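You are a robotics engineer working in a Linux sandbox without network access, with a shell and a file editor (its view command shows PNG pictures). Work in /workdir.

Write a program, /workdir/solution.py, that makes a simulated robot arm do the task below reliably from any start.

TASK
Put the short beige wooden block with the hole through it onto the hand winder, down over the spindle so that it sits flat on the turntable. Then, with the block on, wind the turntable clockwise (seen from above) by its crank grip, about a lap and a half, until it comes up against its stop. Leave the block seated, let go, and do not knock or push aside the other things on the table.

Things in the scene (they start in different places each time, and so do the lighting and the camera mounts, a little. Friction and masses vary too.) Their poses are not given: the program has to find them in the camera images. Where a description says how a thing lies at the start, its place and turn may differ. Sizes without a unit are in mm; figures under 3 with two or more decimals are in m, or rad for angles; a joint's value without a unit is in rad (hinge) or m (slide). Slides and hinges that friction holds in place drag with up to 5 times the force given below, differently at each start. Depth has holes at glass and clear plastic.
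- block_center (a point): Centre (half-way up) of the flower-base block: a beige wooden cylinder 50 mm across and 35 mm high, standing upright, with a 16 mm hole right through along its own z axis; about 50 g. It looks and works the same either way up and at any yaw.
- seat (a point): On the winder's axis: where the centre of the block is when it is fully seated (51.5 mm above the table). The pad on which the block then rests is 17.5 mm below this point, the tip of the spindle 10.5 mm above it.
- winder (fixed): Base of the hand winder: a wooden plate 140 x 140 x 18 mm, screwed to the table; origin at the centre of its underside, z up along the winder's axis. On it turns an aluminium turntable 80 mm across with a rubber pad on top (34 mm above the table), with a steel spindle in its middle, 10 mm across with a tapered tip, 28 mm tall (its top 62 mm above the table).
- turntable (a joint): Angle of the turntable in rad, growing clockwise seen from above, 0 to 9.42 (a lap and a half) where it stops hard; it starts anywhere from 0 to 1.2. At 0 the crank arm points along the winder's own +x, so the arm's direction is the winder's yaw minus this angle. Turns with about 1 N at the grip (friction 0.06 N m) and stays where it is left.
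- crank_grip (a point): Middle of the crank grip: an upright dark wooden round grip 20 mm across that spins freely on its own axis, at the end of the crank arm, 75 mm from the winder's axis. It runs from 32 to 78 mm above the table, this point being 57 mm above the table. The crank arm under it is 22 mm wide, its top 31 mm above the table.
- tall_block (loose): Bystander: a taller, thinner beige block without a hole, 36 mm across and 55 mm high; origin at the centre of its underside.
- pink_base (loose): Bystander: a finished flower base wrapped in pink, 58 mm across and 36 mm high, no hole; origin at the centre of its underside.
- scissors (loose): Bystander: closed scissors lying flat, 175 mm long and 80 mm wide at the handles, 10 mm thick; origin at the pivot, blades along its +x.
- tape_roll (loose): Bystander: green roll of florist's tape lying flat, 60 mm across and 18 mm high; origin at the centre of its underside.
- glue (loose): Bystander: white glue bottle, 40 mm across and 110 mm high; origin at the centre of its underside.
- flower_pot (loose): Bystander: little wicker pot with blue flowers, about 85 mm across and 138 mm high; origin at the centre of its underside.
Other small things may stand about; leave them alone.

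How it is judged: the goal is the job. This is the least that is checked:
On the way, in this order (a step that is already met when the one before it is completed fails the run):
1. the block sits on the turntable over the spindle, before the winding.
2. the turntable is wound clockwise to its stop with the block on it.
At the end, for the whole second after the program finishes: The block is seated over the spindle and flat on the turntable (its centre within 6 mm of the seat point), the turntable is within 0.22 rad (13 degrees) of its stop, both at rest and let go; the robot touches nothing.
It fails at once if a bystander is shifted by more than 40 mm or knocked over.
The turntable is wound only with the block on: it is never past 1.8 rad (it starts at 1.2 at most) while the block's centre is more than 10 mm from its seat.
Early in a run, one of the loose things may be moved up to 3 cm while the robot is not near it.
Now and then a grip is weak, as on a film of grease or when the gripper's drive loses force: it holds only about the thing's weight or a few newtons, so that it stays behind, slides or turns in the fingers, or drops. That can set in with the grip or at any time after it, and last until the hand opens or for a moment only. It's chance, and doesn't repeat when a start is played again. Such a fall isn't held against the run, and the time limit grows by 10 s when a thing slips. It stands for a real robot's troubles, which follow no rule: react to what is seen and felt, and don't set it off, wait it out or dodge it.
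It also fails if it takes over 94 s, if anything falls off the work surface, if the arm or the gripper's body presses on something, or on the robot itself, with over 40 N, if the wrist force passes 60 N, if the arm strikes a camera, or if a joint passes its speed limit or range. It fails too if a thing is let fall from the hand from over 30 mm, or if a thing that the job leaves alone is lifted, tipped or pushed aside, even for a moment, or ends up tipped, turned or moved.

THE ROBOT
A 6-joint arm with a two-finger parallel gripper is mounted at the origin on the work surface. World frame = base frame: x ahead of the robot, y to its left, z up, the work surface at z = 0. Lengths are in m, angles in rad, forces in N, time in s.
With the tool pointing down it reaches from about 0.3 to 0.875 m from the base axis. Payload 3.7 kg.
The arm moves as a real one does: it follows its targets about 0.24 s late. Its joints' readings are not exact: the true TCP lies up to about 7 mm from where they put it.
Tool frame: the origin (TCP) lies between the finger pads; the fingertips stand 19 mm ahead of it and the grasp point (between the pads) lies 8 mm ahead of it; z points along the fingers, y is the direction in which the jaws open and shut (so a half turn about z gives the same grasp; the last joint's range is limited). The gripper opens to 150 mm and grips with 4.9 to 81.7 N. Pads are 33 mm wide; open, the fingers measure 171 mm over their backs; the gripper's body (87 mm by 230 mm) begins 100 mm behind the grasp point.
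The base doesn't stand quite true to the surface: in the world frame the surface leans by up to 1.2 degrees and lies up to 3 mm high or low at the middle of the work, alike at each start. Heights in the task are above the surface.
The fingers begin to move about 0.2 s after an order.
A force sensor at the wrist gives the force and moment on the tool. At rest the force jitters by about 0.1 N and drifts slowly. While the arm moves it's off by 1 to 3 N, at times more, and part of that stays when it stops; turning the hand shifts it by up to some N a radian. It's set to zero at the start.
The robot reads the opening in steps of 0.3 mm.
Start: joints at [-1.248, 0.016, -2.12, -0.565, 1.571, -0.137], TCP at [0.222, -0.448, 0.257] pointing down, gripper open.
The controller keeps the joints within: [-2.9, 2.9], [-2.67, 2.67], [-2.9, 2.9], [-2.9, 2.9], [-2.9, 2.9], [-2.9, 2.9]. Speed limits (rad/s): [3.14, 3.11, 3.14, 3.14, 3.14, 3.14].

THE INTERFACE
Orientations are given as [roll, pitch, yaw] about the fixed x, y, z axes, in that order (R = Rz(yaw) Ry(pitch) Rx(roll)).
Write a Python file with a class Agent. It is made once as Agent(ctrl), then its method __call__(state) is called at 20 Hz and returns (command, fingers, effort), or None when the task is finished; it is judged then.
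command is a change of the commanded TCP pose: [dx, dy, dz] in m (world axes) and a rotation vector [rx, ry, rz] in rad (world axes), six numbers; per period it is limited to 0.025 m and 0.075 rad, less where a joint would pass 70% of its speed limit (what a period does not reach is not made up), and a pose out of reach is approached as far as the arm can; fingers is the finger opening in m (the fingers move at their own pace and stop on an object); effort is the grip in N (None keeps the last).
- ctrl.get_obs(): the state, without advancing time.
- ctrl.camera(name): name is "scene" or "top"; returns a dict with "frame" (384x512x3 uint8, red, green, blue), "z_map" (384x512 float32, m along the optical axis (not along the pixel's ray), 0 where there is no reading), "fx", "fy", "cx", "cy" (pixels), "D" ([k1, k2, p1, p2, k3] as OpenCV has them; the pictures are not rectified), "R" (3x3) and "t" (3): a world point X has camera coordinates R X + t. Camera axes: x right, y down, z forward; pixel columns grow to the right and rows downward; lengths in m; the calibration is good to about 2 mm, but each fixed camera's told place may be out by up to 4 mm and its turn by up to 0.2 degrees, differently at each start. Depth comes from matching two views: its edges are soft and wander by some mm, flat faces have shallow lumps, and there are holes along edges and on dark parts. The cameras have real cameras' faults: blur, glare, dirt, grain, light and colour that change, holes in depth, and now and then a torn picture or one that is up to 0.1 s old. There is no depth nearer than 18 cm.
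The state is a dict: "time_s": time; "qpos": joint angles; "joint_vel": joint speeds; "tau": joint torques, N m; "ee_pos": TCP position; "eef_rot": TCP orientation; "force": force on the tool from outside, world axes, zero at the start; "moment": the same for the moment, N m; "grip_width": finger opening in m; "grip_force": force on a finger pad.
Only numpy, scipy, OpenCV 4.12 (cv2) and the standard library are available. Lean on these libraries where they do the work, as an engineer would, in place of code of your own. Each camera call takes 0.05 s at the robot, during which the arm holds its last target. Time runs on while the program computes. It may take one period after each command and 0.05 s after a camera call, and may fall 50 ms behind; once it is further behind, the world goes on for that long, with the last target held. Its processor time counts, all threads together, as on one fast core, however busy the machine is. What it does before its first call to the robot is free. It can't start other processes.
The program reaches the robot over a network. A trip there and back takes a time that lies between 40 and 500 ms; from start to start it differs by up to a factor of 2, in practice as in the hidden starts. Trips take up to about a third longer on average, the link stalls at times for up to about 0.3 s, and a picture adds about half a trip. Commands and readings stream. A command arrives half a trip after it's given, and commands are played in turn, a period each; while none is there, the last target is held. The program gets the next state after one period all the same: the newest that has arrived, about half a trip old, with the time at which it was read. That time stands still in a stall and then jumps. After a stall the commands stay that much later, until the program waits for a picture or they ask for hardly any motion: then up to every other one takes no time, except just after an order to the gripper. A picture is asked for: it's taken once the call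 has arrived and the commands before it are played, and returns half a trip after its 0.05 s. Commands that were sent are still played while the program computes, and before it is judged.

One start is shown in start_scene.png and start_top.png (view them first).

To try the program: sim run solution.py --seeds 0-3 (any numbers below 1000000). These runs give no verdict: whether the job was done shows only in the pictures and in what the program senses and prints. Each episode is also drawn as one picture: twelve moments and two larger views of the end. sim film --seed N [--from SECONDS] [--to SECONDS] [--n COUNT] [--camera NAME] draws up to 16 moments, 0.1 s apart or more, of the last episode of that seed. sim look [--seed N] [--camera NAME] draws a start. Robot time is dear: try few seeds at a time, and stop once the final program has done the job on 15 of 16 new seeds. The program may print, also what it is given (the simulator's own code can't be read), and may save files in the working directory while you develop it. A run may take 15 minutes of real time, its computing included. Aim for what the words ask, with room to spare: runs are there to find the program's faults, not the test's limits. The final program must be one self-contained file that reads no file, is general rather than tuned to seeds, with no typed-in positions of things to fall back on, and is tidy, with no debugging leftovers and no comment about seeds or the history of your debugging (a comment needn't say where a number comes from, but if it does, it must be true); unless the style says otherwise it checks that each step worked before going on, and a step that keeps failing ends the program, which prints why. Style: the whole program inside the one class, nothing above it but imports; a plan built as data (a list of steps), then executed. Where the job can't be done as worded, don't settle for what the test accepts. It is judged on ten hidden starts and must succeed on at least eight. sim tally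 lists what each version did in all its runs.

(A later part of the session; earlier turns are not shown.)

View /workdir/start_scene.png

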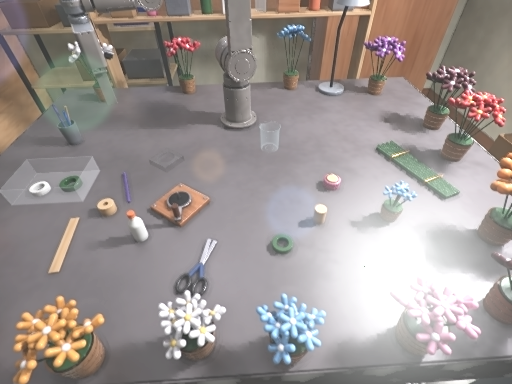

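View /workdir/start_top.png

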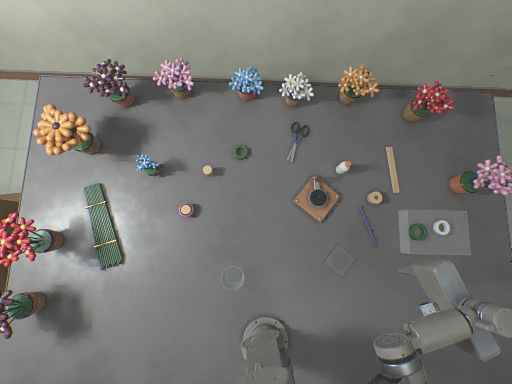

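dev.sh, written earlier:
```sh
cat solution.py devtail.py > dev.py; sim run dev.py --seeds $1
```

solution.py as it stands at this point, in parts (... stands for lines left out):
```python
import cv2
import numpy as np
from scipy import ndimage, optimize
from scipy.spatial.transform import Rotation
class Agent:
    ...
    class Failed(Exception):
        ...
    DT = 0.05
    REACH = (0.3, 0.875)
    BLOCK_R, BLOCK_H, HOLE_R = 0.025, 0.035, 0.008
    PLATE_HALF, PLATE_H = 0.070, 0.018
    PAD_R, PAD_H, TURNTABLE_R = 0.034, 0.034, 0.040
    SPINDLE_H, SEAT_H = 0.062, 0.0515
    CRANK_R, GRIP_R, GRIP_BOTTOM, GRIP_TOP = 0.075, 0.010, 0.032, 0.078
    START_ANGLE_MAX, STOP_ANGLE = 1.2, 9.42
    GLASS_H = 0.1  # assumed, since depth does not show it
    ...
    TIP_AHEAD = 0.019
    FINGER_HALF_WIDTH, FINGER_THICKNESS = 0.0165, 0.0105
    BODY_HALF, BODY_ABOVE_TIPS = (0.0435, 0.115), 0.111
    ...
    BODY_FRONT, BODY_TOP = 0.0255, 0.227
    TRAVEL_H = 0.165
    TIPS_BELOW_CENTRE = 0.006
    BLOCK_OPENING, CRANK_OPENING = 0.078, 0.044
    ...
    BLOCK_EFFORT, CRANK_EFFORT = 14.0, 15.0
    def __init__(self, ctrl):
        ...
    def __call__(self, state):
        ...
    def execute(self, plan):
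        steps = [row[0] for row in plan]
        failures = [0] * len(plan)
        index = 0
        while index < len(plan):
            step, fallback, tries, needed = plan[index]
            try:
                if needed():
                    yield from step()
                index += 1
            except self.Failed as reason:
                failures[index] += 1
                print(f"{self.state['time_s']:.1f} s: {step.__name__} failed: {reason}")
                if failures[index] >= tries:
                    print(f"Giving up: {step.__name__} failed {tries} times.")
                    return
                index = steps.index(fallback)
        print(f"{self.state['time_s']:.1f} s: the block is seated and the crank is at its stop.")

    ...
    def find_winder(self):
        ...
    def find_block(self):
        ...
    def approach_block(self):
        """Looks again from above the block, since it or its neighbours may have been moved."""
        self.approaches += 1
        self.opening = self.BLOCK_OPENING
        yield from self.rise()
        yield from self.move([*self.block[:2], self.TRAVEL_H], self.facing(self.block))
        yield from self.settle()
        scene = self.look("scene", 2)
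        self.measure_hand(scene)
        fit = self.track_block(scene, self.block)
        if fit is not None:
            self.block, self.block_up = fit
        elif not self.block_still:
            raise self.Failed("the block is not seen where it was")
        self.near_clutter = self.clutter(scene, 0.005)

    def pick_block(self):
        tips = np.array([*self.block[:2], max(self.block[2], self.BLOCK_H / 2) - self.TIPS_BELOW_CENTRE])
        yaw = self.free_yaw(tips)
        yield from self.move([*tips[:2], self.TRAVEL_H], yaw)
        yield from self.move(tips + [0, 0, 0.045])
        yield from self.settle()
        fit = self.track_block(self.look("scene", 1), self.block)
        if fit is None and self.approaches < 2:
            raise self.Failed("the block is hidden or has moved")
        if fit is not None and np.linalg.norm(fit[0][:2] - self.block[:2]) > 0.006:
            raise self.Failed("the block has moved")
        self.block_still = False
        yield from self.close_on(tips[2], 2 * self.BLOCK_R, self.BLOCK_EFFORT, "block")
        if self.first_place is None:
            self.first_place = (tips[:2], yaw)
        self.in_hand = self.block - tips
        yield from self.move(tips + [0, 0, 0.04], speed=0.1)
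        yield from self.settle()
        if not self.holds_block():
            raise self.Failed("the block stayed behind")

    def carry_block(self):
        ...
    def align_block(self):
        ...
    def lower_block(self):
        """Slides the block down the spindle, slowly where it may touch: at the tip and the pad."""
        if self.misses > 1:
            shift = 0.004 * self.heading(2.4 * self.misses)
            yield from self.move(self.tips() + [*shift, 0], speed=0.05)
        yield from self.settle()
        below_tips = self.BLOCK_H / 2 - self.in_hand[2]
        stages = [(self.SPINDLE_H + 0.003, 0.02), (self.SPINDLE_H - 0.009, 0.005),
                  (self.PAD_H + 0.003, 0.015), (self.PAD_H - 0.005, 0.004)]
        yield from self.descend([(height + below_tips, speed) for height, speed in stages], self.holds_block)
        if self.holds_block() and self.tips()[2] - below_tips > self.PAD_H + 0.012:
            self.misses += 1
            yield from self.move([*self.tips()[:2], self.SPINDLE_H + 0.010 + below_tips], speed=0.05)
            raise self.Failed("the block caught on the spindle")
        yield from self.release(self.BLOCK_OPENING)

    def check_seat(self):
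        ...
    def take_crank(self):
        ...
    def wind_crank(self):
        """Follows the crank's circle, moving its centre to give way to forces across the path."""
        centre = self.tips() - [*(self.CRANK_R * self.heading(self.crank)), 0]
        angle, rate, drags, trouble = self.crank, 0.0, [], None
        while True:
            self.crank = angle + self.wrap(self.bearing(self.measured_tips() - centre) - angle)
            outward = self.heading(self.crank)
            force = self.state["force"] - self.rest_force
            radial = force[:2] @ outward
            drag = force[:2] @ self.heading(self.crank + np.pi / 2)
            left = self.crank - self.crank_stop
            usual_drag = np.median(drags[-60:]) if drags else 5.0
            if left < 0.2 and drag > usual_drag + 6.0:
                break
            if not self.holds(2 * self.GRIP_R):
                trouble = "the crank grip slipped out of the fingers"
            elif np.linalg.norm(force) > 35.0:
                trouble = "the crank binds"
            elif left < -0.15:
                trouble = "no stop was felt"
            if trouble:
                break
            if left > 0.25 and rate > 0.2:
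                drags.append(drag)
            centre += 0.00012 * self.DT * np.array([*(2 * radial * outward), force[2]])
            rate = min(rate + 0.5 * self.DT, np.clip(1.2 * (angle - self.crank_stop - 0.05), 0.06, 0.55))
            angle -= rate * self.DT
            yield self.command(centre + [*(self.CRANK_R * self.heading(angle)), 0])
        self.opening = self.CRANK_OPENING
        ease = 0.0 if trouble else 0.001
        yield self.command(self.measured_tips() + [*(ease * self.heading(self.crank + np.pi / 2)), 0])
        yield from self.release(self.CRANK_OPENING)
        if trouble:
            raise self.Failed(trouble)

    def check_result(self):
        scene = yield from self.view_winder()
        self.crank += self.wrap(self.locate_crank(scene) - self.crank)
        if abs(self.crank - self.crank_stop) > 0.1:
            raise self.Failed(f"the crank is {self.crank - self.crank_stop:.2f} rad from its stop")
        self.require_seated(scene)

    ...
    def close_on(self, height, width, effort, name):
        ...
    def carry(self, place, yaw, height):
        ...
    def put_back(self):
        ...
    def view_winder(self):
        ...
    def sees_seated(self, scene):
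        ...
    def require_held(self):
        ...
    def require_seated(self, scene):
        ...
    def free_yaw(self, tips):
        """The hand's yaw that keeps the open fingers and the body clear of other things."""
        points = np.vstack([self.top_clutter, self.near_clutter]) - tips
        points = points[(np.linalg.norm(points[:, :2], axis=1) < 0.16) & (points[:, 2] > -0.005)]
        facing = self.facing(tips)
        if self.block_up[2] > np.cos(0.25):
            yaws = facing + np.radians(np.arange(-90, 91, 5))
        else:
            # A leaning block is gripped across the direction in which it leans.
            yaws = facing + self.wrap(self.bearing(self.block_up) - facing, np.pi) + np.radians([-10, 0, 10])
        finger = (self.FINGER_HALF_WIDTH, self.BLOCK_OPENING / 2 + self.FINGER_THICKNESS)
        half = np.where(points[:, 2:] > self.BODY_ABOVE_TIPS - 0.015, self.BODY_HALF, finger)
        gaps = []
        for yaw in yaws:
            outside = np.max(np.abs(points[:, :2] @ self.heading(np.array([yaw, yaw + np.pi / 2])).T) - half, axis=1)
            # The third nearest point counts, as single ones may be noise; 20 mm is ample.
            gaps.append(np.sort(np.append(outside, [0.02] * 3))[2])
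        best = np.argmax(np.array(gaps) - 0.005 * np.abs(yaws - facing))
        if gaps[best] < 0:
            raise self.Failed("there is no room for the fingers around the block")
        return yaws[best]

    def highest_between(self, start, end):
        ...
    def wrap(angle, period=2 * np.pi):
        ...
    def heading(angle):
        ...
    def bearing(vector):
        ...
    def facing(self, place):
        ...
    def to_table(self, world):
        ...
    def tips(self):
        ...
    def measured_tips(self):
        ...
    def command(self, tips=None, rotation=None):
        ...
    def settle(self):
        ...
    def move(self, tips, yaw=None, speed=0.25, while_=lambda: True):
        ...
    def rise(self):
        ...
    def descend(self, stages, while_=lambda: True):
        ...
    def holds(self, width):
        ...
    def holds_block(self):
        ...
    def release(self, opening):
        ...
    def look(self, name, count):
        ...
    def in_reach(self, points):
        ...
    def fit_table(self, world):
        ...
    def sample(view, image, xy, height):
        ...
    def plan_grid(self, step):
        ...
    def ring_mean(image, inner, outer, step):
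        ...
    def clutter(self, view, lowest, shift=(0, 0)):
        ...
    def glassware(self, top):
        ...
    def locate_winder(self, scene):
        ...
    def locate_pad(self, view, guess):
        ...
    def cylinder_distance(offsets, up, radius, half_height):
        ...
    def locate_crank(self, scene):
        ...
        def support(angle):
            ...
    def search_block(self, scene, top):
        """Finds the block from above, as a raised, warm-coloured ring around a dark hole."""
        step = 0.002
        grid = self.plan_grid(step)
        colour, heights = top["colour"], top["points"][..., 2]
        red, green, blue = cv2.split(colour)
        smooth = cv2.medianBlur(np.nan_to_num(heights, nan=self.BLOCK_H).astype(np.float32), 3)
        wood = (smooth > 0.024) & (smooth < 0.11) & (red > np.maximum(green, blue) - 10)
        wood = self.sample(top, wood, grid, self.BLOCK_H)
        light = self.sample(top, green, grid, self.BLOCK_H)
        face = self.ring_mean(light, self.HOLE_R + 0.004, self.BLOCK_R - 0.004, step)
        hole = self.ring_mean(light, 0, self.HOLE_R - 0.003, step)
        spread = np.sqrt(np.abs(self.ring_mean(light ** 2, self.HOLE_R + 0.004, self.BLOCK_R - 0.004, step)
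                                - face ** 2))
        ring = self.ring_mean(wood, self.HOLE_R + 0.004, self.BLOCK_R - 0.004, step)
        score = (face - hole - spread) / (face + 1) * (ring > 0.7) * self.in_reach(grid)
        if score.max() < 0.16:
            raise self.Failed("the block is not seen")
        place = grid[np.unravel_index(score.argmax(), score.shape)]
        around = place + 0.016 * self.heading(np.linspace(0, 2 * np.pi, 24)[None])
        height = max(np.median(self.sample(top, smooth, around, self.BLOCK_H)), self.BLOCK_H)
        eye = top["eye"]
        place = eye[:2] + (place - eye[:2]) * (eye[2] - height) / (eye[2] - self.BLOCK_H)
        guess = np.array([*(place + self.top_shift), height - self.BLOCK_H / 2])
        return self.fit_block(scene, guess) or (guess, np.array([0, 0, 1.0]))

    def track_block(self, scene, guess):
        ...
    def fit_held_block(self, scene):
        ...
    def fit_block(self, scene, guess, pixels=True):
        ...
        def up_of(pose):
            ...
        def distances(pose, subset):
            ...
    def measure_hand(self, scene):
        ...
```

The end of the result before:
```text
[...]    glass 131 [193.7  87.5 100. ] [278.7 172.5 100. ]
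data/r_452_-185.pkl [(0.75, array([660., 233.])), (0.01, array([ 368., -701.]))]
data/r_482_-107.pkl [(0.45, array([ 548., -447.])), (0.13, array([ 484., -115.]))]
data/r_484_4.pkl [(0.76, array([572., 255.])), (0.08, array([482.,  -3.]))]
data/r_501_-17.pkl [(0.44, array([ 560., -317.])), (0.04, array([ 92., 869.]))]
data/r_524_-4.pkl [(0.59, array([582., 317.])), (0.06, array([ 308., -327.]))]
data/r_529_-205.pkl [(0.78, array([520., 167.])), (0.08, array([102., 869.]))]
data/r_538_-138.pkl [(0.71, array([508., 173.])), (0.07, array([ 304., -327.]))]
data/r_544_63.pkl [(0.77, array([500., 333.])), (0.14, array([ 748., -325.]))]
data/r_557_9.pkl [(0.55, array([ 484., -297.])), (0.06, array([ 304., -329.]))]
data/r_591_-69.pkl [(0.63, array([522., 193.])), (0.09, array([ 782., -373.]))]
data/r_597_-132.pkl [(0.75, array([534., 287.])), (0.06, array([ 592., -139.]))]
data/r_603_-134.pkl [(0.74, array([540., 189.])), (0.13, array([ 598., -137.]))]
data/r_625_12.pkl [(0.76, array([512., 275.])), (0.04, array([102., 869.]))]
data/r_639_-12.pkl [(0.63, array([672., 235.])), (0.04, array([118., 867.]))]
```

```bash
cd /workdir; python3 - <<'E'
s=open('solution.py').read()
def rep(a,b):
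    global s
    assert s.count(a)==1,a
    s=s.replace(a,b)
rep("score.max() < 0.16","score.max() < 0.2")
rep('''        if abs(self.crank - self.crank_stop) > 0.1:
            raise self.Failed(f"the crank is {self.crank - self.crank_stop:.2f} rad from its stop")
        self.require_seated(scene)
''','''        left = self.crank - self.crank_stop
        if abs(left) > 0.1:
            raise self.Failed(f"the crank is {left:.2f} rad from its stop")
        self.require_seated(scene)
        print(f"Done: the block is seen seated, and the crank {abs(left):.2f} rad from its stop.")
''')
rep('''        print(f"{self.state['time_s']:.1f} s: the block is seated and the crank is at its stop.")
''','')
rep('''        if self.misses > 1:
''','''        # After repeated misses the aim is shifted, in another direction each time.
        if self.misses > 1:
''')
rep('''        """Follows the crank's circle, moving its centre to give way to forces across the path."""
''','''        """Follows the crank's circle, slowing near the stop, until the stop is felt.

        The circle's centre gives way to forces across the path.
        """
''')
rep('''            outside = np.max(np.abs(points[:, :2] @ self.heading(np.array([yaw, yaw + np.pi / 2])).T) - half, axis=1)
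''','''            local = points[:, :2] @ self.heading(np.array([yaw, yaw + np.pi / 2])).T
            outside = np.max(np.abs(local) - half, axis=1)
''')
rep('''        if fit is None and self.approaches < 2:
''','''        # A finger can hide the block here; a second look from above then has to do.
        if fit is None and self.approaches < 2:
''')
rep('''        elif not self.block_still:
''','''        elif not self.block_still:  # if it is hidden from this camera, two agreeing searches will do
''')
open('solution.py','w').write(s)
E
sed -n '318,$p' solution.py
```

```bash
cd /workdir; sim run solution.py --seeds 100-103
```

```text
        return self.look("scene", 2)

    def sees_seated(self, scene):
        seat = np.array([*self.axis, self.SEAT_H])
        fit = self.fit_block(scene, seat)
        return fit is not None and np.linalg.norm(fit[0][:2] - seat[:2]) < 0.007 and abs(fit[0][2] - seat[2]) < 0.004

    def require_held(self):
        if not self.holds_block():
            raise self.Failed("the block slipped out of the fingers")

    def require_seated(self, scene):
        if not self.sees_seated(scene):
            raise self.Failed("the block is not seen seated on the turntable")

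    def free_yaw(self, tips):
        """The hand's yaw that keeps the open fingers and the body clear of other things."""
        points = np.vstack([self.top_clutter, self.near_clutter]) - tips
        points = points[(np.linalg.norm(points[:, :2], axis=1) < 0.16) & (points[:, 2] > -0.005)]
        facing = self.facing(tips)
        if self.block_up[2] > np.cos(0.25):
            yaws = facing + np.radians(np.arange(-90, 91, 5))
        else:
            # A leaning block is gripped across the direction in which it leans.
            yaws = facing + self.wrap(self.bearing(self.block_up) - facing, np.pi) + np.radians([-10, 0, 10])
        finger = (self.FINGER_HALF_WIDTH, self.BLOCK_OPENING / 2 + self.FINGER_THICKNESS)
        half = np.where(points[:, 2:] > self.BODY_ABOVE_TIPS - 0.015, self.BODY_HALF, finger)
        gaps = []
        for yaw in yaws:
            local = points[:, :2] @ self.heading(np.array([yaw, yaw + np.pi / 2])).T
            outside = np.max(np.abs(local) - half, axis=1)
            # The third nearest point counts, as single ones may be noise; 20 mm is ample.
            gaps.append(np.sort(np.append(outside, [0.02] * 3))[2])
        best = np.argmax(np.array(gaps) - 0.005 * np.abs(yaws - facing))
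        if gaps[best] < 0:
            raise self.Failed("there is no room for the fingers around the block")
        return yaws[best]

    def highest_between(self, start, end):
        """Height of the tallest thing near the straight way between two places."""
        points = np.vstack([self.top_clutter, self.scene_clutter])
        way = end - start
        share = np.clip((points[:, :2] - start) @ way / max(way @ way, 1e-9), 0, 1)
        near = np.linalg.norm(points[:, :2] - start - share[:, None] * way, axis=1) < 0.06
        return points[near, 2].max(initial=0.0)

    # ---------------------------------------------------------------- motion

    @staticmethod
    def wrap(angle, period=2 * np.pi):
        return (angle + period / 2) % period - period / 2

    @staticmethod
    def heading(angle):
        return np.stack([np.cos(angle), np.sin(angle)], axis=-1)

    @staticmethod
    def bearing(vector):
        return np.arctan2(vector[..., 1], vector[..., 0])

    def facing(self, place):
        """The hand's yaw at which the scene camera looks between the fingers."""
        return self.bearing(self.camera_xy - place[:2])

    def to_table(self, world):
        lean, origin = self.table["scene"]
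        return lean.inv().apply(world - origin)

    def tips(self):
        return self.to_table(self.target) - [0, 0, self.TIP_AHEAD] + self.hand_error

    def measured_tips(self):
        return self.to_table(self.state["ee_pos"]) - [0, 0, self.TIP_AHEAD] + self.hand_error

    def command(self, tips=None, rotation=None):
        """One period's command; whatever is not given is held."""
        change = np.zeros(6)
        if tips is not None:
            lean, origin = self.table["scene"]
            target = lean.apply(tips - self.hand_error + [0, 0, self.TIP_AHEAD]) + origin
            change[:3], self.target = target - self.target, target
        if rotation is not None:
            change[3:], self.target_rot = (rotation * self.target_rot.inv()).as_rotvec(), rotation
        return change, self.opening, self.effort

    def settle(self):
        """Waits until the arm is reported at rest at its target."""
        for _ in range(40):
            yield self.command()
            error = np.linalg.norm(self.state["ee_pos"] - self.target)
            if error < 0.001 and np.abs(self.state["joint_vel"]).max() < 0.02:
                return

    def move(self, tips, yaw=None, speed=0.25, while_=lambda: True):
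        """A smooth move, straight but for skirting the base; it is abandoned once while_ is false."""
        start, start_rot = self.tips(), self.target_rot
        way, turn = np.asarray(tips) - start, np.zeros(3)
        if yaw is not None:
            goal_rot = self.table["scene"][0] * Rotation.from_euler("xyz", [np.pi, 0, yaw])
            turn = (goal_rot * start_rot.inv()).as_rotvec()
        length = np.linalg.norm(way)
        seconds = max(length / speed, np.sqrt(3 * length), np.linalg.norm(turn) / 0.8, self.DT)
        inner = min(self.REACH[0] + 0.04, np.linalg.norm(start[:2]), np.linalg.norm(tips[:2]))
        count = int(np.ceil(seconds / self.DT))
        for share in (1 - np.cos(np.linspace(0, np.pi, count + 1)[1:])) / 2:
            if not while_():
                return
            point = start + share * way
            point[:2] *= max(1, inner / np.linalg.norm(point[:2]))
            yield self.command(point, Rotation.from_rotvec(share * turn) * start_rot)

    def rise(self):
        here = self.tips()
        if here[2] < self.TRAVEL_H - 0.01:
            yield from self.move([*here[:2], self.TRAVEL_H])

    def descend(self, stages, while_=lambda: True):
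        """Goes down through (height, speed) stages; returns False if a touch or while_ stopped it."""
        rest = self.state["force"][2]
        for height, speed in stages:
            while (here := self.tips())[2] > height + 1e-6:
                if self.state["force"][2] - rest > 4.0 or not while_():
                    yield self.command(np.array([*here[:2], self.measured_tips()[2] + 0.001]))
                    return False
                yield self.command(here - [0, 0, min(speed * self.DT, here[2] - height)])
        return True

    def holds(self, width):
        return abs(self.state["grip_width"] - width) < 0.006

    def holds_block(self):
        return self.holds(2 * self.BLOCK_R)

    def release(self, opening):
        self.opening = opening
        for _ in range(50):
            yield self.command()
            if self.state["grip_width"] > opening - 0.003:
                return

    # ---------------------------------------------------------------- perception

    def look(self, name, count):
        """Merges a few pictures into one view, whose pixels have points in the table frame."""
        shots = [self.ctrl.camera(name) for _ in range(count)]
        shot = shots[0]
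        matrix = np.array([[shot["fx"], 0, shot["cx"]], [0, shot["fy"], shot["cy"]], [0, 0, 1]])
        rows, columns = shot["z_map"].shape
        if name not in self.rays:
            pixels = np.dstack(np.meshgrid(np.arange(float(columns)), np.arange(float(rows))))
            flat = cv2.undistortPoints(pixels.reshape(-1, 1, 2), matrix, shot["D"])
            self.rays[name] = np.dstack([flat.reshape(rows, columns, 2), np.ones((rows, columns))])
        depths = np.array([s["z_map"] for s in shots])
        readings = (depths > 0).sum(axis=0)
        depth = np.where(readings > 0, depths.sum(axis=0) / np.maximum(readings, 1), np.nan)
        world = (self.rays[name] * depth[..., None] - shot["t"]) @ shot["R"]
        if name not in self.table:
            self.table[name] = self.fit_table(world)
        lean, origin = self.table[name]
        rotation, shift = shot["R"] @ lean.as_matrix(), shot["R"] @ origin + shot["t"]
        return {
            "colour": np.mean([s["frame"] for s in shots], axis=0, dtype=np.float32),
            "points": (world - origin) @ lean.as_matrix(),
            "eye": -rotation.T @ shift,
            "projection": (cv2.Rodrigues(rotation)[0], shift, matrix, shot["D"]),
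        }

    def in_reach(self, points):
        distance = np.hypot(points[..., 0], points[..., 1])
        return (points[..., 0] > 0) & (distance > self.REACH[0]) & (distance < self.REACH[1])

    def fit_table(self, world):
        """The table frame's lean and origin in the world."""
        points = world[::3, ::3].reshape(-1, 3)
        points = points[self.in_reach(points) & (np.abs(points[:, 2]) < 0.03)]
        design = np.c_[points[:, :2], np.ones(len(points))]
        keep = np.ones(len(points), bool)
        for _ in range(5):
            plane = np.linalg.lstsq(design[keep], points[keep, 2], rcond=None)[0]
            error = np.abs(design @ plane - points[:, 2])
            keep = error < 3.5 * np.median(error)
        return Rotation.from_rotvec([plane[1], -plane[0], 0]), np.array([0, 0, plane[2]])

    @staticmethod
    def sample(view, image, xy, height):
        """Reads an image at the pixels that show the given places at the given height."""
        points = np.dstack([xy, np.full(xy.shape[:2], height)]).reshape(-1, 3)
        pixels = cv2.projectPoints(points, *view["projection"])[0].reshape(xy.shape)
        return cv2.remap(image.astype(np.float32), pixels.astype(np.float32), None, cv2.INTER_LINEAR)

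    def plan_grid(self, step):
        """Places on a square grid ahead of the robot, out to its reach."""
        reach = self.REACH[1]
        return np.dstack(np.meshgrid(np.arange(0, reach, step), np.arange(-reach, reach, step)))

    @staticmethod
    def ring_mean(image, inner, outer, step):
        size = int(outer / step)
        radius = step * np.hypot(*np.mgrid[-size:size + 1, -size:size + 1])
        kernel = ((radius >= inner) & (radius <= outer)).astype(np.float32)
        return cv2.filter2D(image, -1, kernel / kernel.sum())

    def clutter(self, view, lowest, shift=(0, 0)):
        """Points of the things other than the block that stand on the table, lower than the hand."""
        points = view["points"] + [*shift, 0]
        raised = ndimage.binary_opening(points[..., 2] > lowest, np.ones((2, 2)))
        hand = points[..., 2] > self.tips()[2] - 0.015
        block = raised & (np.linalg.norm(points[..., :2] - self.block[:2], axis=2) < self.BLOCK_R + 0.003)
        # Pixels along an outline have depths between the thing's and the table's.
        skip = ndimage.binary_dilation(hand, iterations=4) | ndimage.binary_dilation(block, iterations=2)
        return points[raised & ~skip & self.in_reach(points)]

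    def glassware(self, top):
        """Points that stand in for clear things, which show only as holes in the depth."""
        holes = ndimage.binary_opening(np.isnan(top["points"][..., 2]), np.ones((2, 2)))
        grid = self.plan_grid(0.005)
        places = grid[self.sample(top, holes, grid, self.GLASS_H / 2) > 0.5] + self.top_shift
        places = places[np.linalg.norm(places - self.block[:2], axis=1) > self.BLOCK_R + 0.015]
        return np.c_[places, np.full(len(places), self.GLASS_H)]

    def locate_winder(self, scene):
        """The winder's axis, and the yaw of its plate up to a quarter turn."""
        step, heights = 0.004, scene["points"][..., 2]
        grid = self.plan_grid(step)
        on_plate = np.abs(heights - self.PLATE_H) < 0.005
        plate = self.sample(scene, on_plate, grid, self.PLATE_H)
        pad = self.sample(scene, ~(np.abs(heights - self.PAD_H) > 0.006), grid, self.PAD_H)
        score = (self.ring_mean(plate, self.TURNTABLE_R + 0.008, self.PLATE_HALF, step)
                 * self.ring_mean(pad, 0, self.TURNTABLE_R, step) * self.in_reach(grid))
        if score.max() < 0.3:
            raise self.Failed("the winder is not seen")
        axis = self.locate_pad(scene, grid[np.unravel_index(score.argmax(), score.shape)])

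        # The plate's yaw is the one at which a square of its size has the plate just inside
        # its outline and none just outside.
        yaws = np.radians(np.arange(0, 90, 0.25))
        along = np.linspace(-self.PLATE_HALF, self.PLATE_HALF, 30)
        match = 0
        for inset in (-0.006, -0.002, 0.002, 0.006):
            side = self.PLATE_HALF - inset + 1j * along
            outline = np.outer(np.exp(1j * yaws), np.outer(1j ** np.arange(4), side))
            places = axis + np.dstack([outline.real, outline.imag])
            match = match + np.sign(inset) * self.sample(scene, on_plate, places, self.PLATE_H).sum(axis=1)
        return axis, yaws[ndimage.gaussian_filter1d(match, 4, mode="wrap").argmax()]

    def locate_pad(self, view, guess):
        """Centre of the dark rubber pad, from a circle fitted to its edge."""
        brightness, height = view["colour"].mean(axis=2), self.PAD_H - 0.002
        directions = self.heading(np.linspace(0, 2 * np.pi, 72, endpoint=False))
        centre = guess
        for band in (0.016, 0.008, 0.005):
            radii = self.PAD_R + np.arange(-band, band, 0.00025)
            profiles = self.sample(view, brightness, centre + directions[:, None] * radii[:, None], height)
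            rise = ndimage.gaussian_filter1d(profiles, 5, axis=1, order=1, mode="nearest")
            edge = centre + directions * radii[rise.argmax(axis=1), None]
            fit = optimize.least_squares(
                lambda p: np.linalg.norm(edge - p[:2], axis=1) - p[2], [*centre, self.PAD_R],
                loss="cauchy", f_scale=band / 5, x_scale=0.001)
            centre = fit.x[:2]
        if np.median(np.abs(fit.fun)) > 0.0015 or abs(fit.x[2] - self.PAD_R) > 0.003:
            raise self.Failed("the turntable's pad is not seen clearly")
        return centre

    @staticmethod
    def cylinder_distance(offsets, up, radius, half_height):
        """Signed distance of points from a cylinder centred at their origin."""
        axial = offsets @ up
        beyond = np.c_[np.linalg.norm(offsets - np.outer(axial, up), axis=1) - radius,
                       np.abs(axial) - half_height]
        return np.linalg.norm(np.maximum(beyond, 0), axis=1) + np.minimum(beyond.max(axis=1), 0)

    def locate_crank(self, scene):
        """Direction of the crank grip from the winder's axis."""
        points = scene["points"].reshape(-1, 3) - [*self.axis, 0]
        on_circle = np.abs(np.hypot(points[:, 0], points[:, 1]) - self.CRANK_R) < self.GRIP_R + 0.004
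        points = points[on_circle & (points[:, 2] > self.GRIP_BOTTOM + 0.012)
                        & (points[:, 2] < self.GRIP_TOP + 0.005)]
        middle, half = (self.GRIP_TOP + self.GRIP_BOTTOM) / 2, (self.GRIP_TOP - self.GRIP_BOTTOM) / 2

        def support(angle):
            offsets = points - [*(self.CRANK_R * self.heading(angle)), middle]
            distance = self.cylinder_distance(offsets, np.array([0, 0, 1.0]), self.GRIP_R, half)
            return np.exp(-0.5 * (distance / 0.003) ** 2).sum()

        angles = np.linspace(-np.pi, np.pi, 720, endpoint=False)
        supports = np.array([support(angle) for angle in angles])
        if supports.max() < 12:
            raise self.Failed("the crank grip is not seen")
        return angles[supports.argmax()]

    def search_block(self, scene, top):
        """Finds the block from above, as a raised, warm-coloured ring around a dark hole."""
        step = 0.002
        grid = self.plan_grid(step)
        colour, heights = top["colour"], top["points"][..., 2]
        red, green, blue = cv2.split(colour)
        smooth = cv2.medianBlur(np.nan_to_num(heights, nan=self.BLOCK_H).astype(np.float32), 3)
        wood = (smooth > 0.024) & (smooth < 0.11) & (red > np.maximum(green, blue) - 10)
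        wood = self.sample(top, wood, grid, self.BLOCK_H)
        light = self.sample(top, green, grid, self.BLOCK_H)
        face = self.ring_mean(light, self.HOLE_R + 0.004, self.BLOCK_R - 0.004, step)
        hole = self.ring_mean(light, 0, self.HOLE_R - 0.003, step)
        spread = np.sqrt(np.abs(self.ring_mean(light ** 2, self.HOLE_R + 0.004, self.BLOCK_R - 0.004, step)
                                - face ** 2))
        ring = self.ring_mean(wood, self.HOLE_R + 0.004, self.BLOCK_R - 0.004, step)
        score = (face - hole - spread) / (face + 1) * (ring > 0.7) * self.in_reach(grid)
        if score.max() < 0.2:
            raise self.Failed("the block is not seen")
        place = grid[np.unravel_index(score.argmax(), score.shape)]
        around = place + 0.016 * self.heading(np.linspace(0, 2 * np.pi, 24)[None])
        height = max(np.median(self.sample(top, smooth, around, self.BLOCK_H)), self.BLOCK_H)
        eye = top["eye"]
        place = eye[:2] + (place - eye[:2]) * (eye[2] - height) / (eye[2] - self.BLOCK_H)
        guess = np.array([*(place + self.top_shift), height - self.BLOCK_H / 2])
        return self.fit_block(scene, guess) or (guess, np.array([0, 0, 1.0]))

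    def track_block(self, scene, guess):
        """Fits the block after following its top face from where it was last seen."""
        points = scene["points"].reshape(-1, 3)
        face = points[np.abs(points[:, 2] - guess[2] - self.BLOCK_H / 2) < 0.004, :2]
        place = guess[:2]
        for _ in range(8):
            near = face[np.linalg.norm(face - place, axis=1) < self.BLOCK_R + 0.007]
            if len(near):
                place = near.mean(axis=0)
        return self.fit_block(scene, np.array([*place, guess[2]])) or self.fit_block(scene, guess)

    def fit_held_block(self, scene):
        """Fits the block to the points between the fingers, down which it may have slid."""
        guess = self.tips() + self.in_hand
        offsets = scene["points"] - guess
        across = offsets[..., :2] @ self.heading(self.facing(self.axis) + np.pi / 2)
        between = (np.abs(across) < self.BLOCK_R - 0.003) & (np.linalg.norm(offsets, axis=2) < 0.06)
        face = offsets[between & (np.linalg.norm(offsets[..., :2], axis=2) < 0.02) & (offsets[..., 2] > -0.015), 2]
        if len(face) < 20:
            return None
        guess[2] += np.percentile(face, 70) - self.BLOCK_H / 2
        return self.fit_block(scene, guess, between)

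    def fit_block(self, scene, guess, pixels=True):
        """The centre and axis of the block near a guess, or None if it is not there."""
        points = scene["points"]
        points = points[pixels & (np.linalg.norm(points - guess, axis=2) < 0.05) & (points[..., 2] > 0.004)]
        from_axis = np.linalg.norm(points[:, :2] - self.axis, axis=1)
        points = points[(from_axis > self.TURNTABLE_R + 0.003) | (points[:, 2] > self.PAD_H + 0.004)]

        def up_of(pose):
            return Rotation.from_rotvec([pose[3], pose[4], 0]).apply([0, 0, 1])

        def distances(pose, subset):
            return self.cylinder_distance(subset - pose[:3], up_of(pose), self.BLOCK_R, self.BLOCK_H / 2)

        pose = np.array([*guess, 0, 0])
        for margin, scale in ((0.012, 0.004), (0.005, 0.0015), (0.004, 0.0012)):
            offsets, up = points - pose[:3], up_of(pose)
            off_hole = np.linalg.norm(np.cross(offsets, up), axis=1) > self.HOLE_R + 0.003
            subset = points[(np.abs(distances(pose, points)) < margin) & off_hole]
            if len(subset) < 50:
                return None
            pose = optimize.least_squares(distances, pose, args=(subset,), loss="cauchy", f_scale=scale,
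                                          x_scale=[0.001] * 3 + [0.04] * 2, max_nfev=20).x
        # The visible surface must be there in the depth: count it against what is expected.
        sight = scene["eye"] - pose[:3]
        distance = np.linalg.norm(sight)
        slant = abs(sight @ up_of(pose)) / distance
        area = np.pi * self.BLOCK_R ** 2 * slant + 2 * self.BLOCK_R * self.BLOCK_H * np.sqrt(1 - slant ** 2)
        expected = area * (scene["projection"][2][0, 0] / distance) ** 2
        found = np.sum(np.abs(distances(pose, subset)) < 0.002)
        # Soft depth edges round off the block's corners, which puts the fit a little too far away.
        centre = pose[:3] + 0.0008 * sight / distance
        return (centre, up_of(pose)) if found > 0.35 * expected else None

    def measure_hand(self, scene):
        """Corrects the hand's place by where the camera, which it faces, sees its body and fingers."""
        tips = self.measured_tips()
        turn = Rotation.from_euler("z", self.facing(tips))
        points = scene["points"].reshape(-1, 3)
        x, y, z = turn.inv().apply(points[np.linalg.norm(points - tips, axis=1) < 0.3] - tips).T
        front = x[(np.abs(x - self.BODY_FRONT) < 0.02) & (np.abs(y) < 0.09)
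                  & (z > self.BODY_TOP - 0.07) & (z < self.BODY_TOP - 0.02)]
        top = z[(np.abs(z - self.BODY_TOP) < 0.02) & (np.abs(np.abs(y) - 0.075) < 0.025)
                & (x > -0.015) & (x < self.BODY_FRONT - 0.015)]
        middle = (self.state["grip_width"] + self.FINGER_THICKNESS) / 2
        fingers = [y[(np.abs(y - side) < 0.019) & (np.abs(x - 0.012) < 0.018) & (z > 0.02) & (z < 0.09)]
                   for side in (-middle, middle)]
        if min(len(part) for part in (front, top, *fingers)) < 12:
            raise self.Failed("the hand is not seen")
        error = [np.median(front) - self.BODY_FRONT,
                 np.mean([np.median(finger) for finger in fingers]),
                 np.median(top) - self.BODY_TOP]
        self.hand_error = self.hand_error + turn.apply(error)
```

```text
seed 100: ran (53.7 s, 0.52 s of it while the program computed)
  peaks (forces smoothed over 0.04 s; joint_speed as a share of its limit): {'wrist_N': 21.68, 'joint_speed': 0.42}
  printed:
    Done: the block is seen seated, and the crank 0.03 rad from its stop.
seed 101: ran (52.37 s, 0.57 s of it while the program computed)
  peaks (forces smoothed over 0.04 s; joint_speed as a share of its limit): {'wrist_N': 15.6, 'joint_speed': 0.37}
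  printed:
    6.2 s: pick_block failed: the block has moved
    Done: the block is seen seated, and the crank 0.04 rad from its stop.
seed 102: ran (51.48 s, 0.64 s of it while the program computed)
  peaks (forces smoothed over 0.04 s; joint_speed as a share of its limit): {'wrist_N': 23.32, 'joint_speed': 0.47}
  printed:
    Done: the block is seen seated, and the crank 0.03 rad from its stop.
seed 103: ran (51.41 s, 0.58 s of it while the program computed)
  peaks (forces smoothed over 0.04 s; joint_speed as a share of its limit): {'wrist_N': 23.12, 'joint_speed': 0.41}
  printed:
    Done: the block is seen seated, and the crank 0.01 rad from its stop.
seed 100 drawn, picture: /workdir/pics/film_37_100.png
seed 101 drawn, picture: /workdir/pics/film_37_101.png
seed 102 drawn, picture: /workdir/pics/film_37_102.png
seed 103 drawn, picture: /workdir/pics/film_37_103.png
4 run
```

```bash
cd /workdir; sim run solution.py --seeds 104-109 | grep -v drawn
```

```text
seed 104: ran (56.18 s, 0.62 s of it while the program computed)
  peaks (forces smoothed over 0.04 s; joint_speed as a share of its limit): {'wrist_N': 20.81, 'joint_speed': 0.36}
  printed:
    Done: the block is seen seated, and the crank 0.00 rad from its stop.
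seed 105: ran (57.27 s, 0.65 s of it while the program computed)
  peaks (forces smoothed over 0.04 s; joint_speed as a share of its limit): {'wrist_N': 20.57, 'joint_speed': 0.37}
  printed:
    10.9 s: pick_block failed: the block stayed behind
    Done: the block is seen seated, and the crank 0.03 rad from its stop.
seed 106: ran (51.38 s, 0.62 s of it while the program computed)
  peaks (forces smoothed over 0.04 s; joint_speed as a share of its limit): {'wrist_N': 17.95, 'joint_speed': 0.29}
  printed:
    Done: the block is seen seated, and the crank 0.03 rad from its stop.
seed 107: ran (53.43 s, 0.63 s of it while the program computed)
  peaks (forces smoothed over 0.04 s; joint_speed as a share of its limit): {'wrist_N': 19.01, 'joint_speed': 0.42}
  printed:
    Done: the block is seen seated, and the crank 0.00 rad from its stop.
seed 108: ran (50.5 s, 0.46 s of it while the program computed)
  peaks (forces smoothed over 0.04 s; joint_speed as a share of its limit): {'wrist_N': 17.64, 'joint_speed': 0.37}
  printed:
    Done: the block is seen seated, and the crank 0.03 rad from its stop.
seed 109: ran (57.39 s, 0.41 s of it while the program computed)
  peaks (forces smoothed over 0.04 s; joint_speed as a share of its limit): {'wrist_N': 23.19, 'joint_speed': 0.39}
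  printed:
    7.6 s: pick_block failed: the block has moved
    Done: the block is seen seated, and the crank 0.02 rad from its stop.
6 run
```

```bash
cd /workdir; sim run solution.py --seeds 110-115 | grep -v drawn; python3 - <<'E'
import cv2,glob,numpy as np
t=[]
for s in range(100,116):
    im=cv2.imread(glob.glob(f'/workdir/pics/film_*_{s}.png')[0])
    a=im[0:225,0:300][55:185,20:280]; b=im[675:,600:][110:370,40:560]
    x=np.vstack([cv2.resize(a,(520,260),interpolation=cv2.INTER_CUBIC),b]);cv2.putText(x,str(s),(5,20),0,.7,(0,255,255),2);t.append(x)
for k in (0,1): cv2.imwrite(f'/workdir/pics/end{k}.png',np.vstack([np.hstack(t[8*k+i:8*k+i+4]) for i in (0,4)]))
E
```

View /workdir/pics/end0.png

View /workdir/pics/end1.png

```text
seed 110: ran (51.92 s, 0.55 s of it while the program computed)
  peaks (forces smoothed over 0.04 s; joint_speed as a share of its limit): {'wrist_N': 19.03, 'joint_speed': 0.39}
  printed:
    Done: the block is seen seated, and the crank 0.03 rad from its stop.
seed 111: ran (54.91 s, 0.66 s of it while the program computed)
  peaks (forces smoothed over 0.04 s; joint_speed as a share of its limit): {'wrist_N': 23.66, 'joint_speed': 0.51}
  printed:
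    6.8 s: pick_block failed: the block has moved
    Done: the block is seen seated, and the crank 0.05 rad from its stop.
seed 112: ran (54.66 s, 0.52 s of it while the program computed)
  peaks (forces smoothed over 0.04 s; joint_speed as a share of its limit): {'wrist_N': 20.27, 'joint_speed': 0.32}
  printed:
    Done: the block is seen seated, and the crank 0.03 rad from its stop.
seed 113: ran (52.33 s, 0.65 s of it while the program computed)
  peaks (forces smoothed over 0.04 s; joint_speed as a share of its limit): {'wrist_N': 20.44, 'joint_speed': 0.34}
  printed:
    6.4 s: pick_block failed: the block has moved
    Done: the block is seen seated, and the crank 0.03 rad from its stop.
seed 114: ran (51.79 s, 0.44 s of it while the program computed)
  peaks (forces smoothed over 0.04 s; joint_speed as a share of its limit): {'wrist_N': 23.14, 'joint_speed': 0.4}
  printed:
    Done: the block is seen seated, and the crank 0.01 rad from its stop.
seed 115: ran (55.53 s, 0.42 s of it while the program computed)
  peaks (forces smoothed over 0.04 s; joint_speed as a share of its limit): {'wrist_N': 18.44, 'joint_speed': 0.57}
  printed:
    7.0 s: pick_block failed: the block has moved
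    Done: the block is seen seated, and the crank 0.00 rad from its stop.
6 run
```

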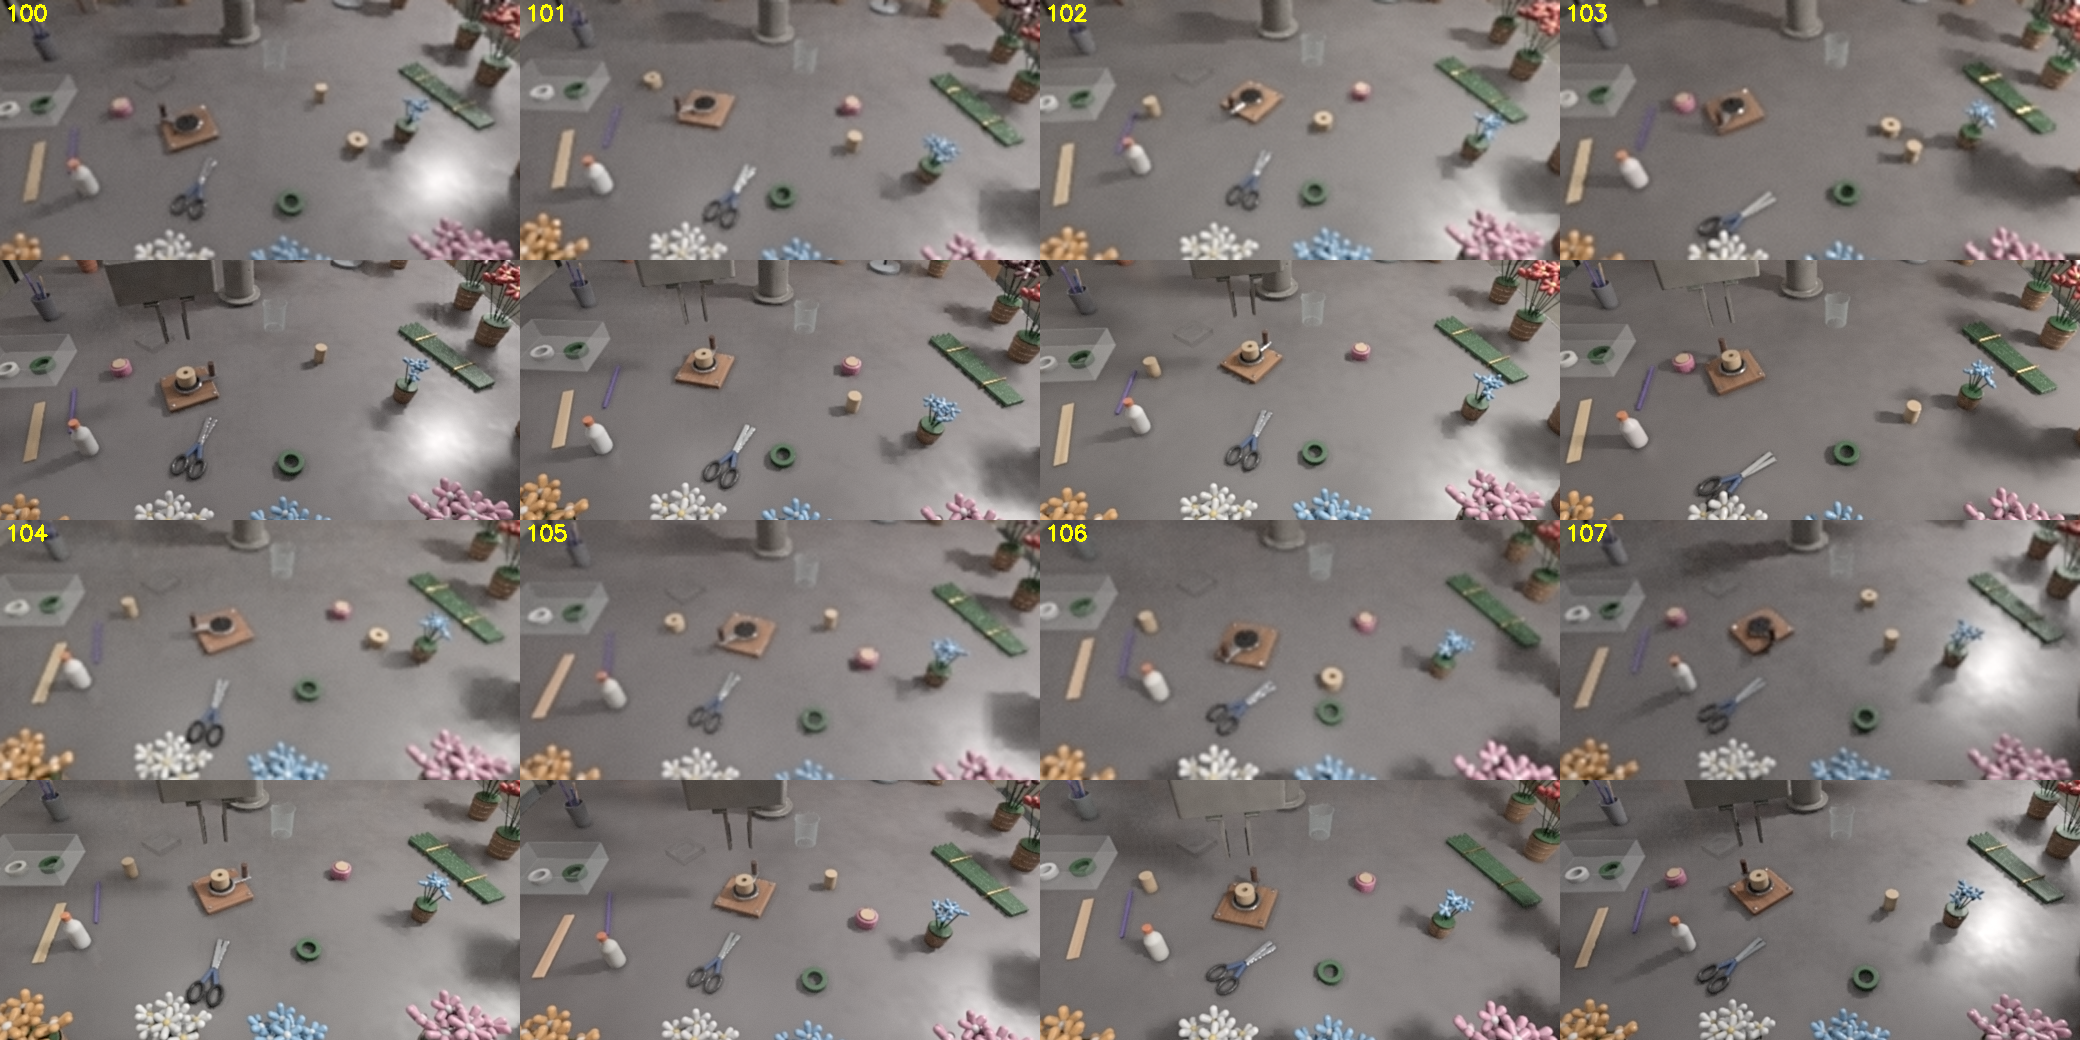

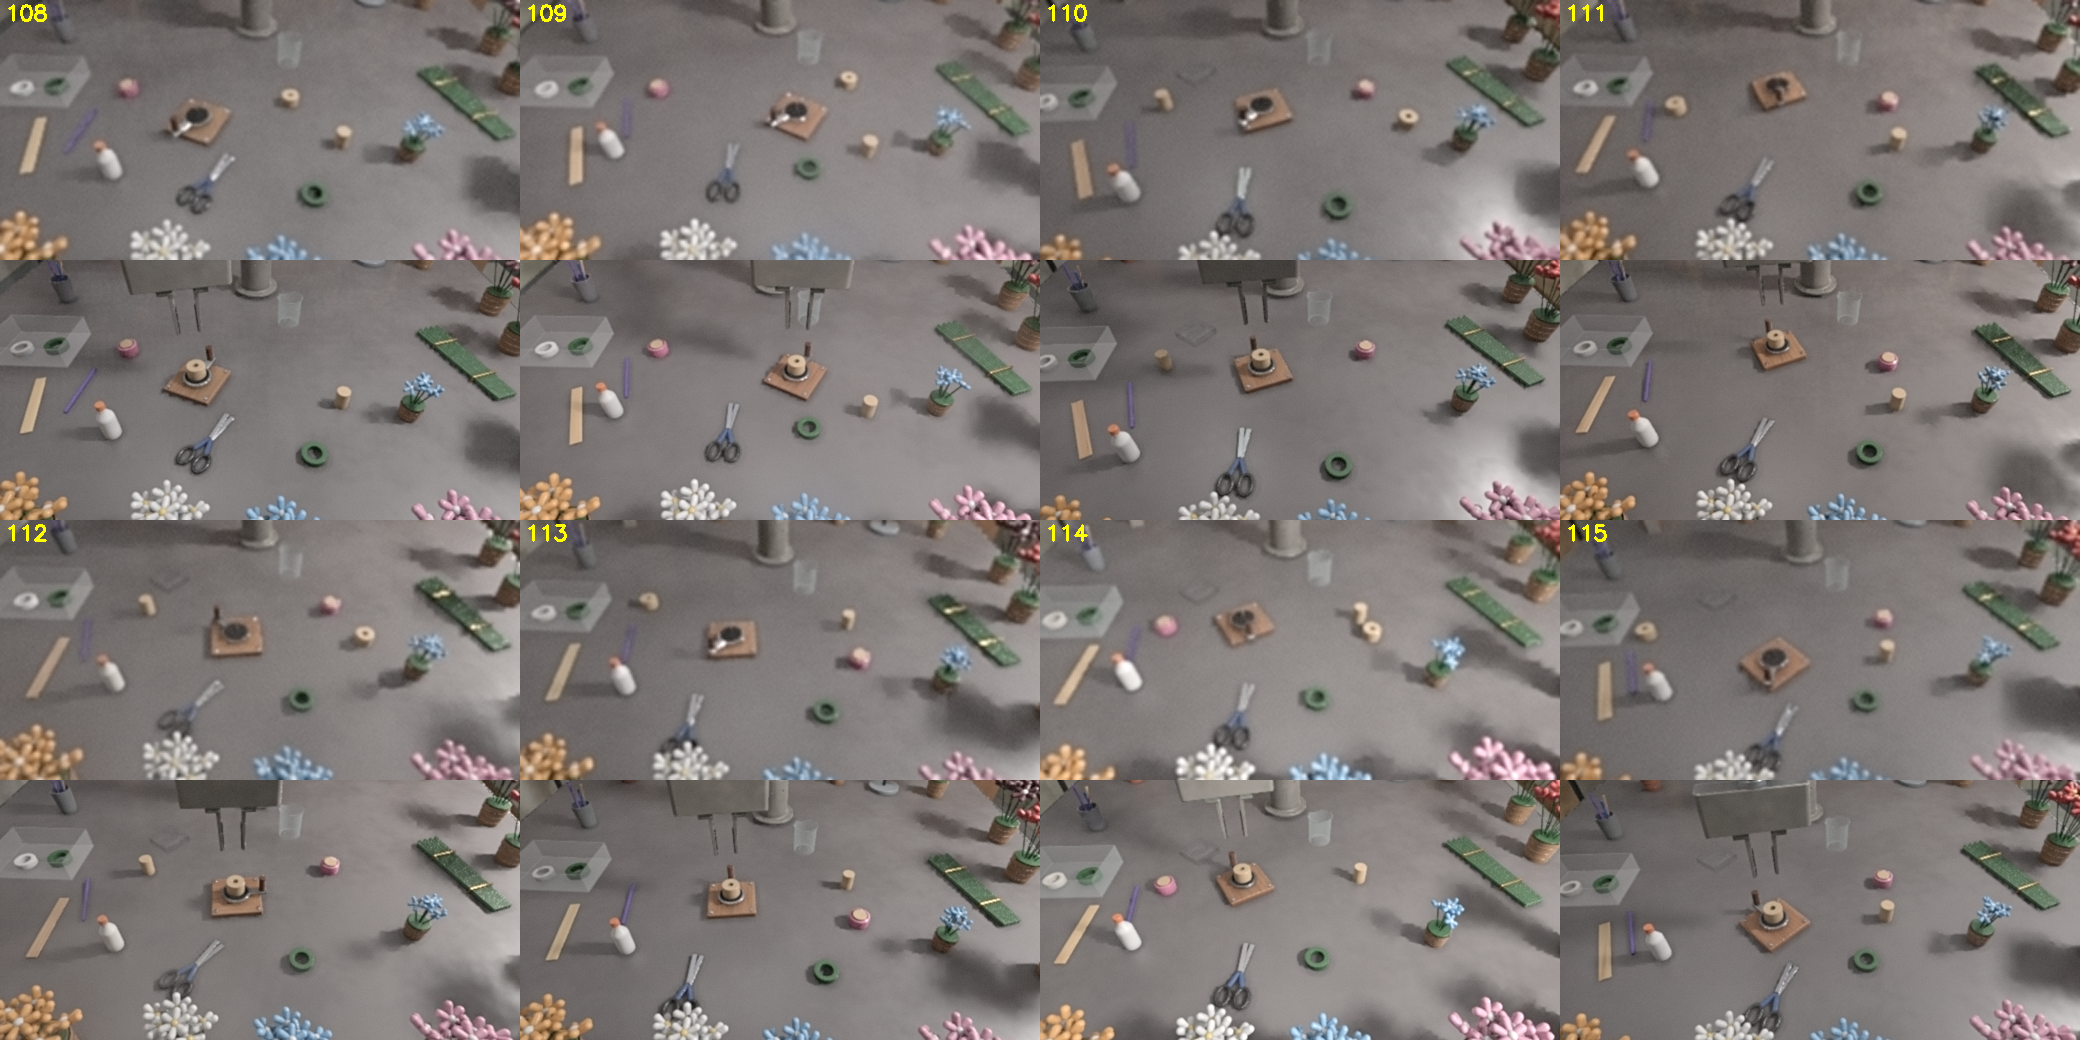

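```bash
cd /workdir; sim tally; mkdir -p dev; mv data log.txt dev.sh $(ls *.py | grep -vx solution.py) dev/; rm -rf __pycache__; ls; grep -n "open(\|seed\|pickle" solution.py; wc -l solution.py
```

```text
version 1, grab.py: 8 runs, on seeds 0-7; peak wrist force 0 N, highest fall 0 mm, largest shift of a thing to be left alone 0 mm
version 2, exp1.py: 1 runs, on seeds 0; peak wrist force 1 N, highest fall 0 mm, largest shift of a thing to be left alone 0 mm
version 3, exp2.py: 2 runs, on seeds 0,5; peak wrist force 60 N, highest fall 0 mm, largest shift of a thing to be left alone 0 mm
version 4, dev.py: 1 runs, on seeds 0; peak wrist force 32 N, highest fall 0 mm, largest shift of a thing to be left alone 0 mm
version 5, dev.py: 6 runs, on seeds 1-6; peak wrist force 27 N, highest fall 0 mm, largest shift of a thing to be left alone 0 mm
version 6, dev.py: 8 runs, on seeds 7-14; peak wrist force 60 N, highest fall 0 mm, largest shift of a thing to be left alone 0 mm
version 7, touch.py: 3 runs, on seeds 0,5,13; peak wrist force 39 N, highest fall 0 mm, largest shift of a thing to be left alone 0 mm
version 8, fault_13.py: 1 runs, on seeds 13; peak wrist force 24 N, highest fall 0 mm, largest shift of a thing to be left alone 0 mm
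version 9, fault_12.py: 1 runs, on seeds 12; peak wrist force 34 N, highest fall 1 mm, largest shift of a thing to be left alone 0 mm
version 10, fault_2.py: 1 runs, on seeds 2; peak wrist force 27 N, highest fall 19 mm, largest shift of a thing to be left alone 0 mm
version 11, fault_4.py: 1 runs, on seeds 4; peak wrist force 20 N, highest fall 52 mm, largest shift of a thing to be left alone 0 mm
version 12, solution.py as it stands: 16 runs, on seeds 100-115; peak wrist force 24 N, highest fall 0 mm, largest shift of a thing to be left alone 0 mm
dev
pics
solution.py
start_scene.png
start_top.png
708 solution.py
```

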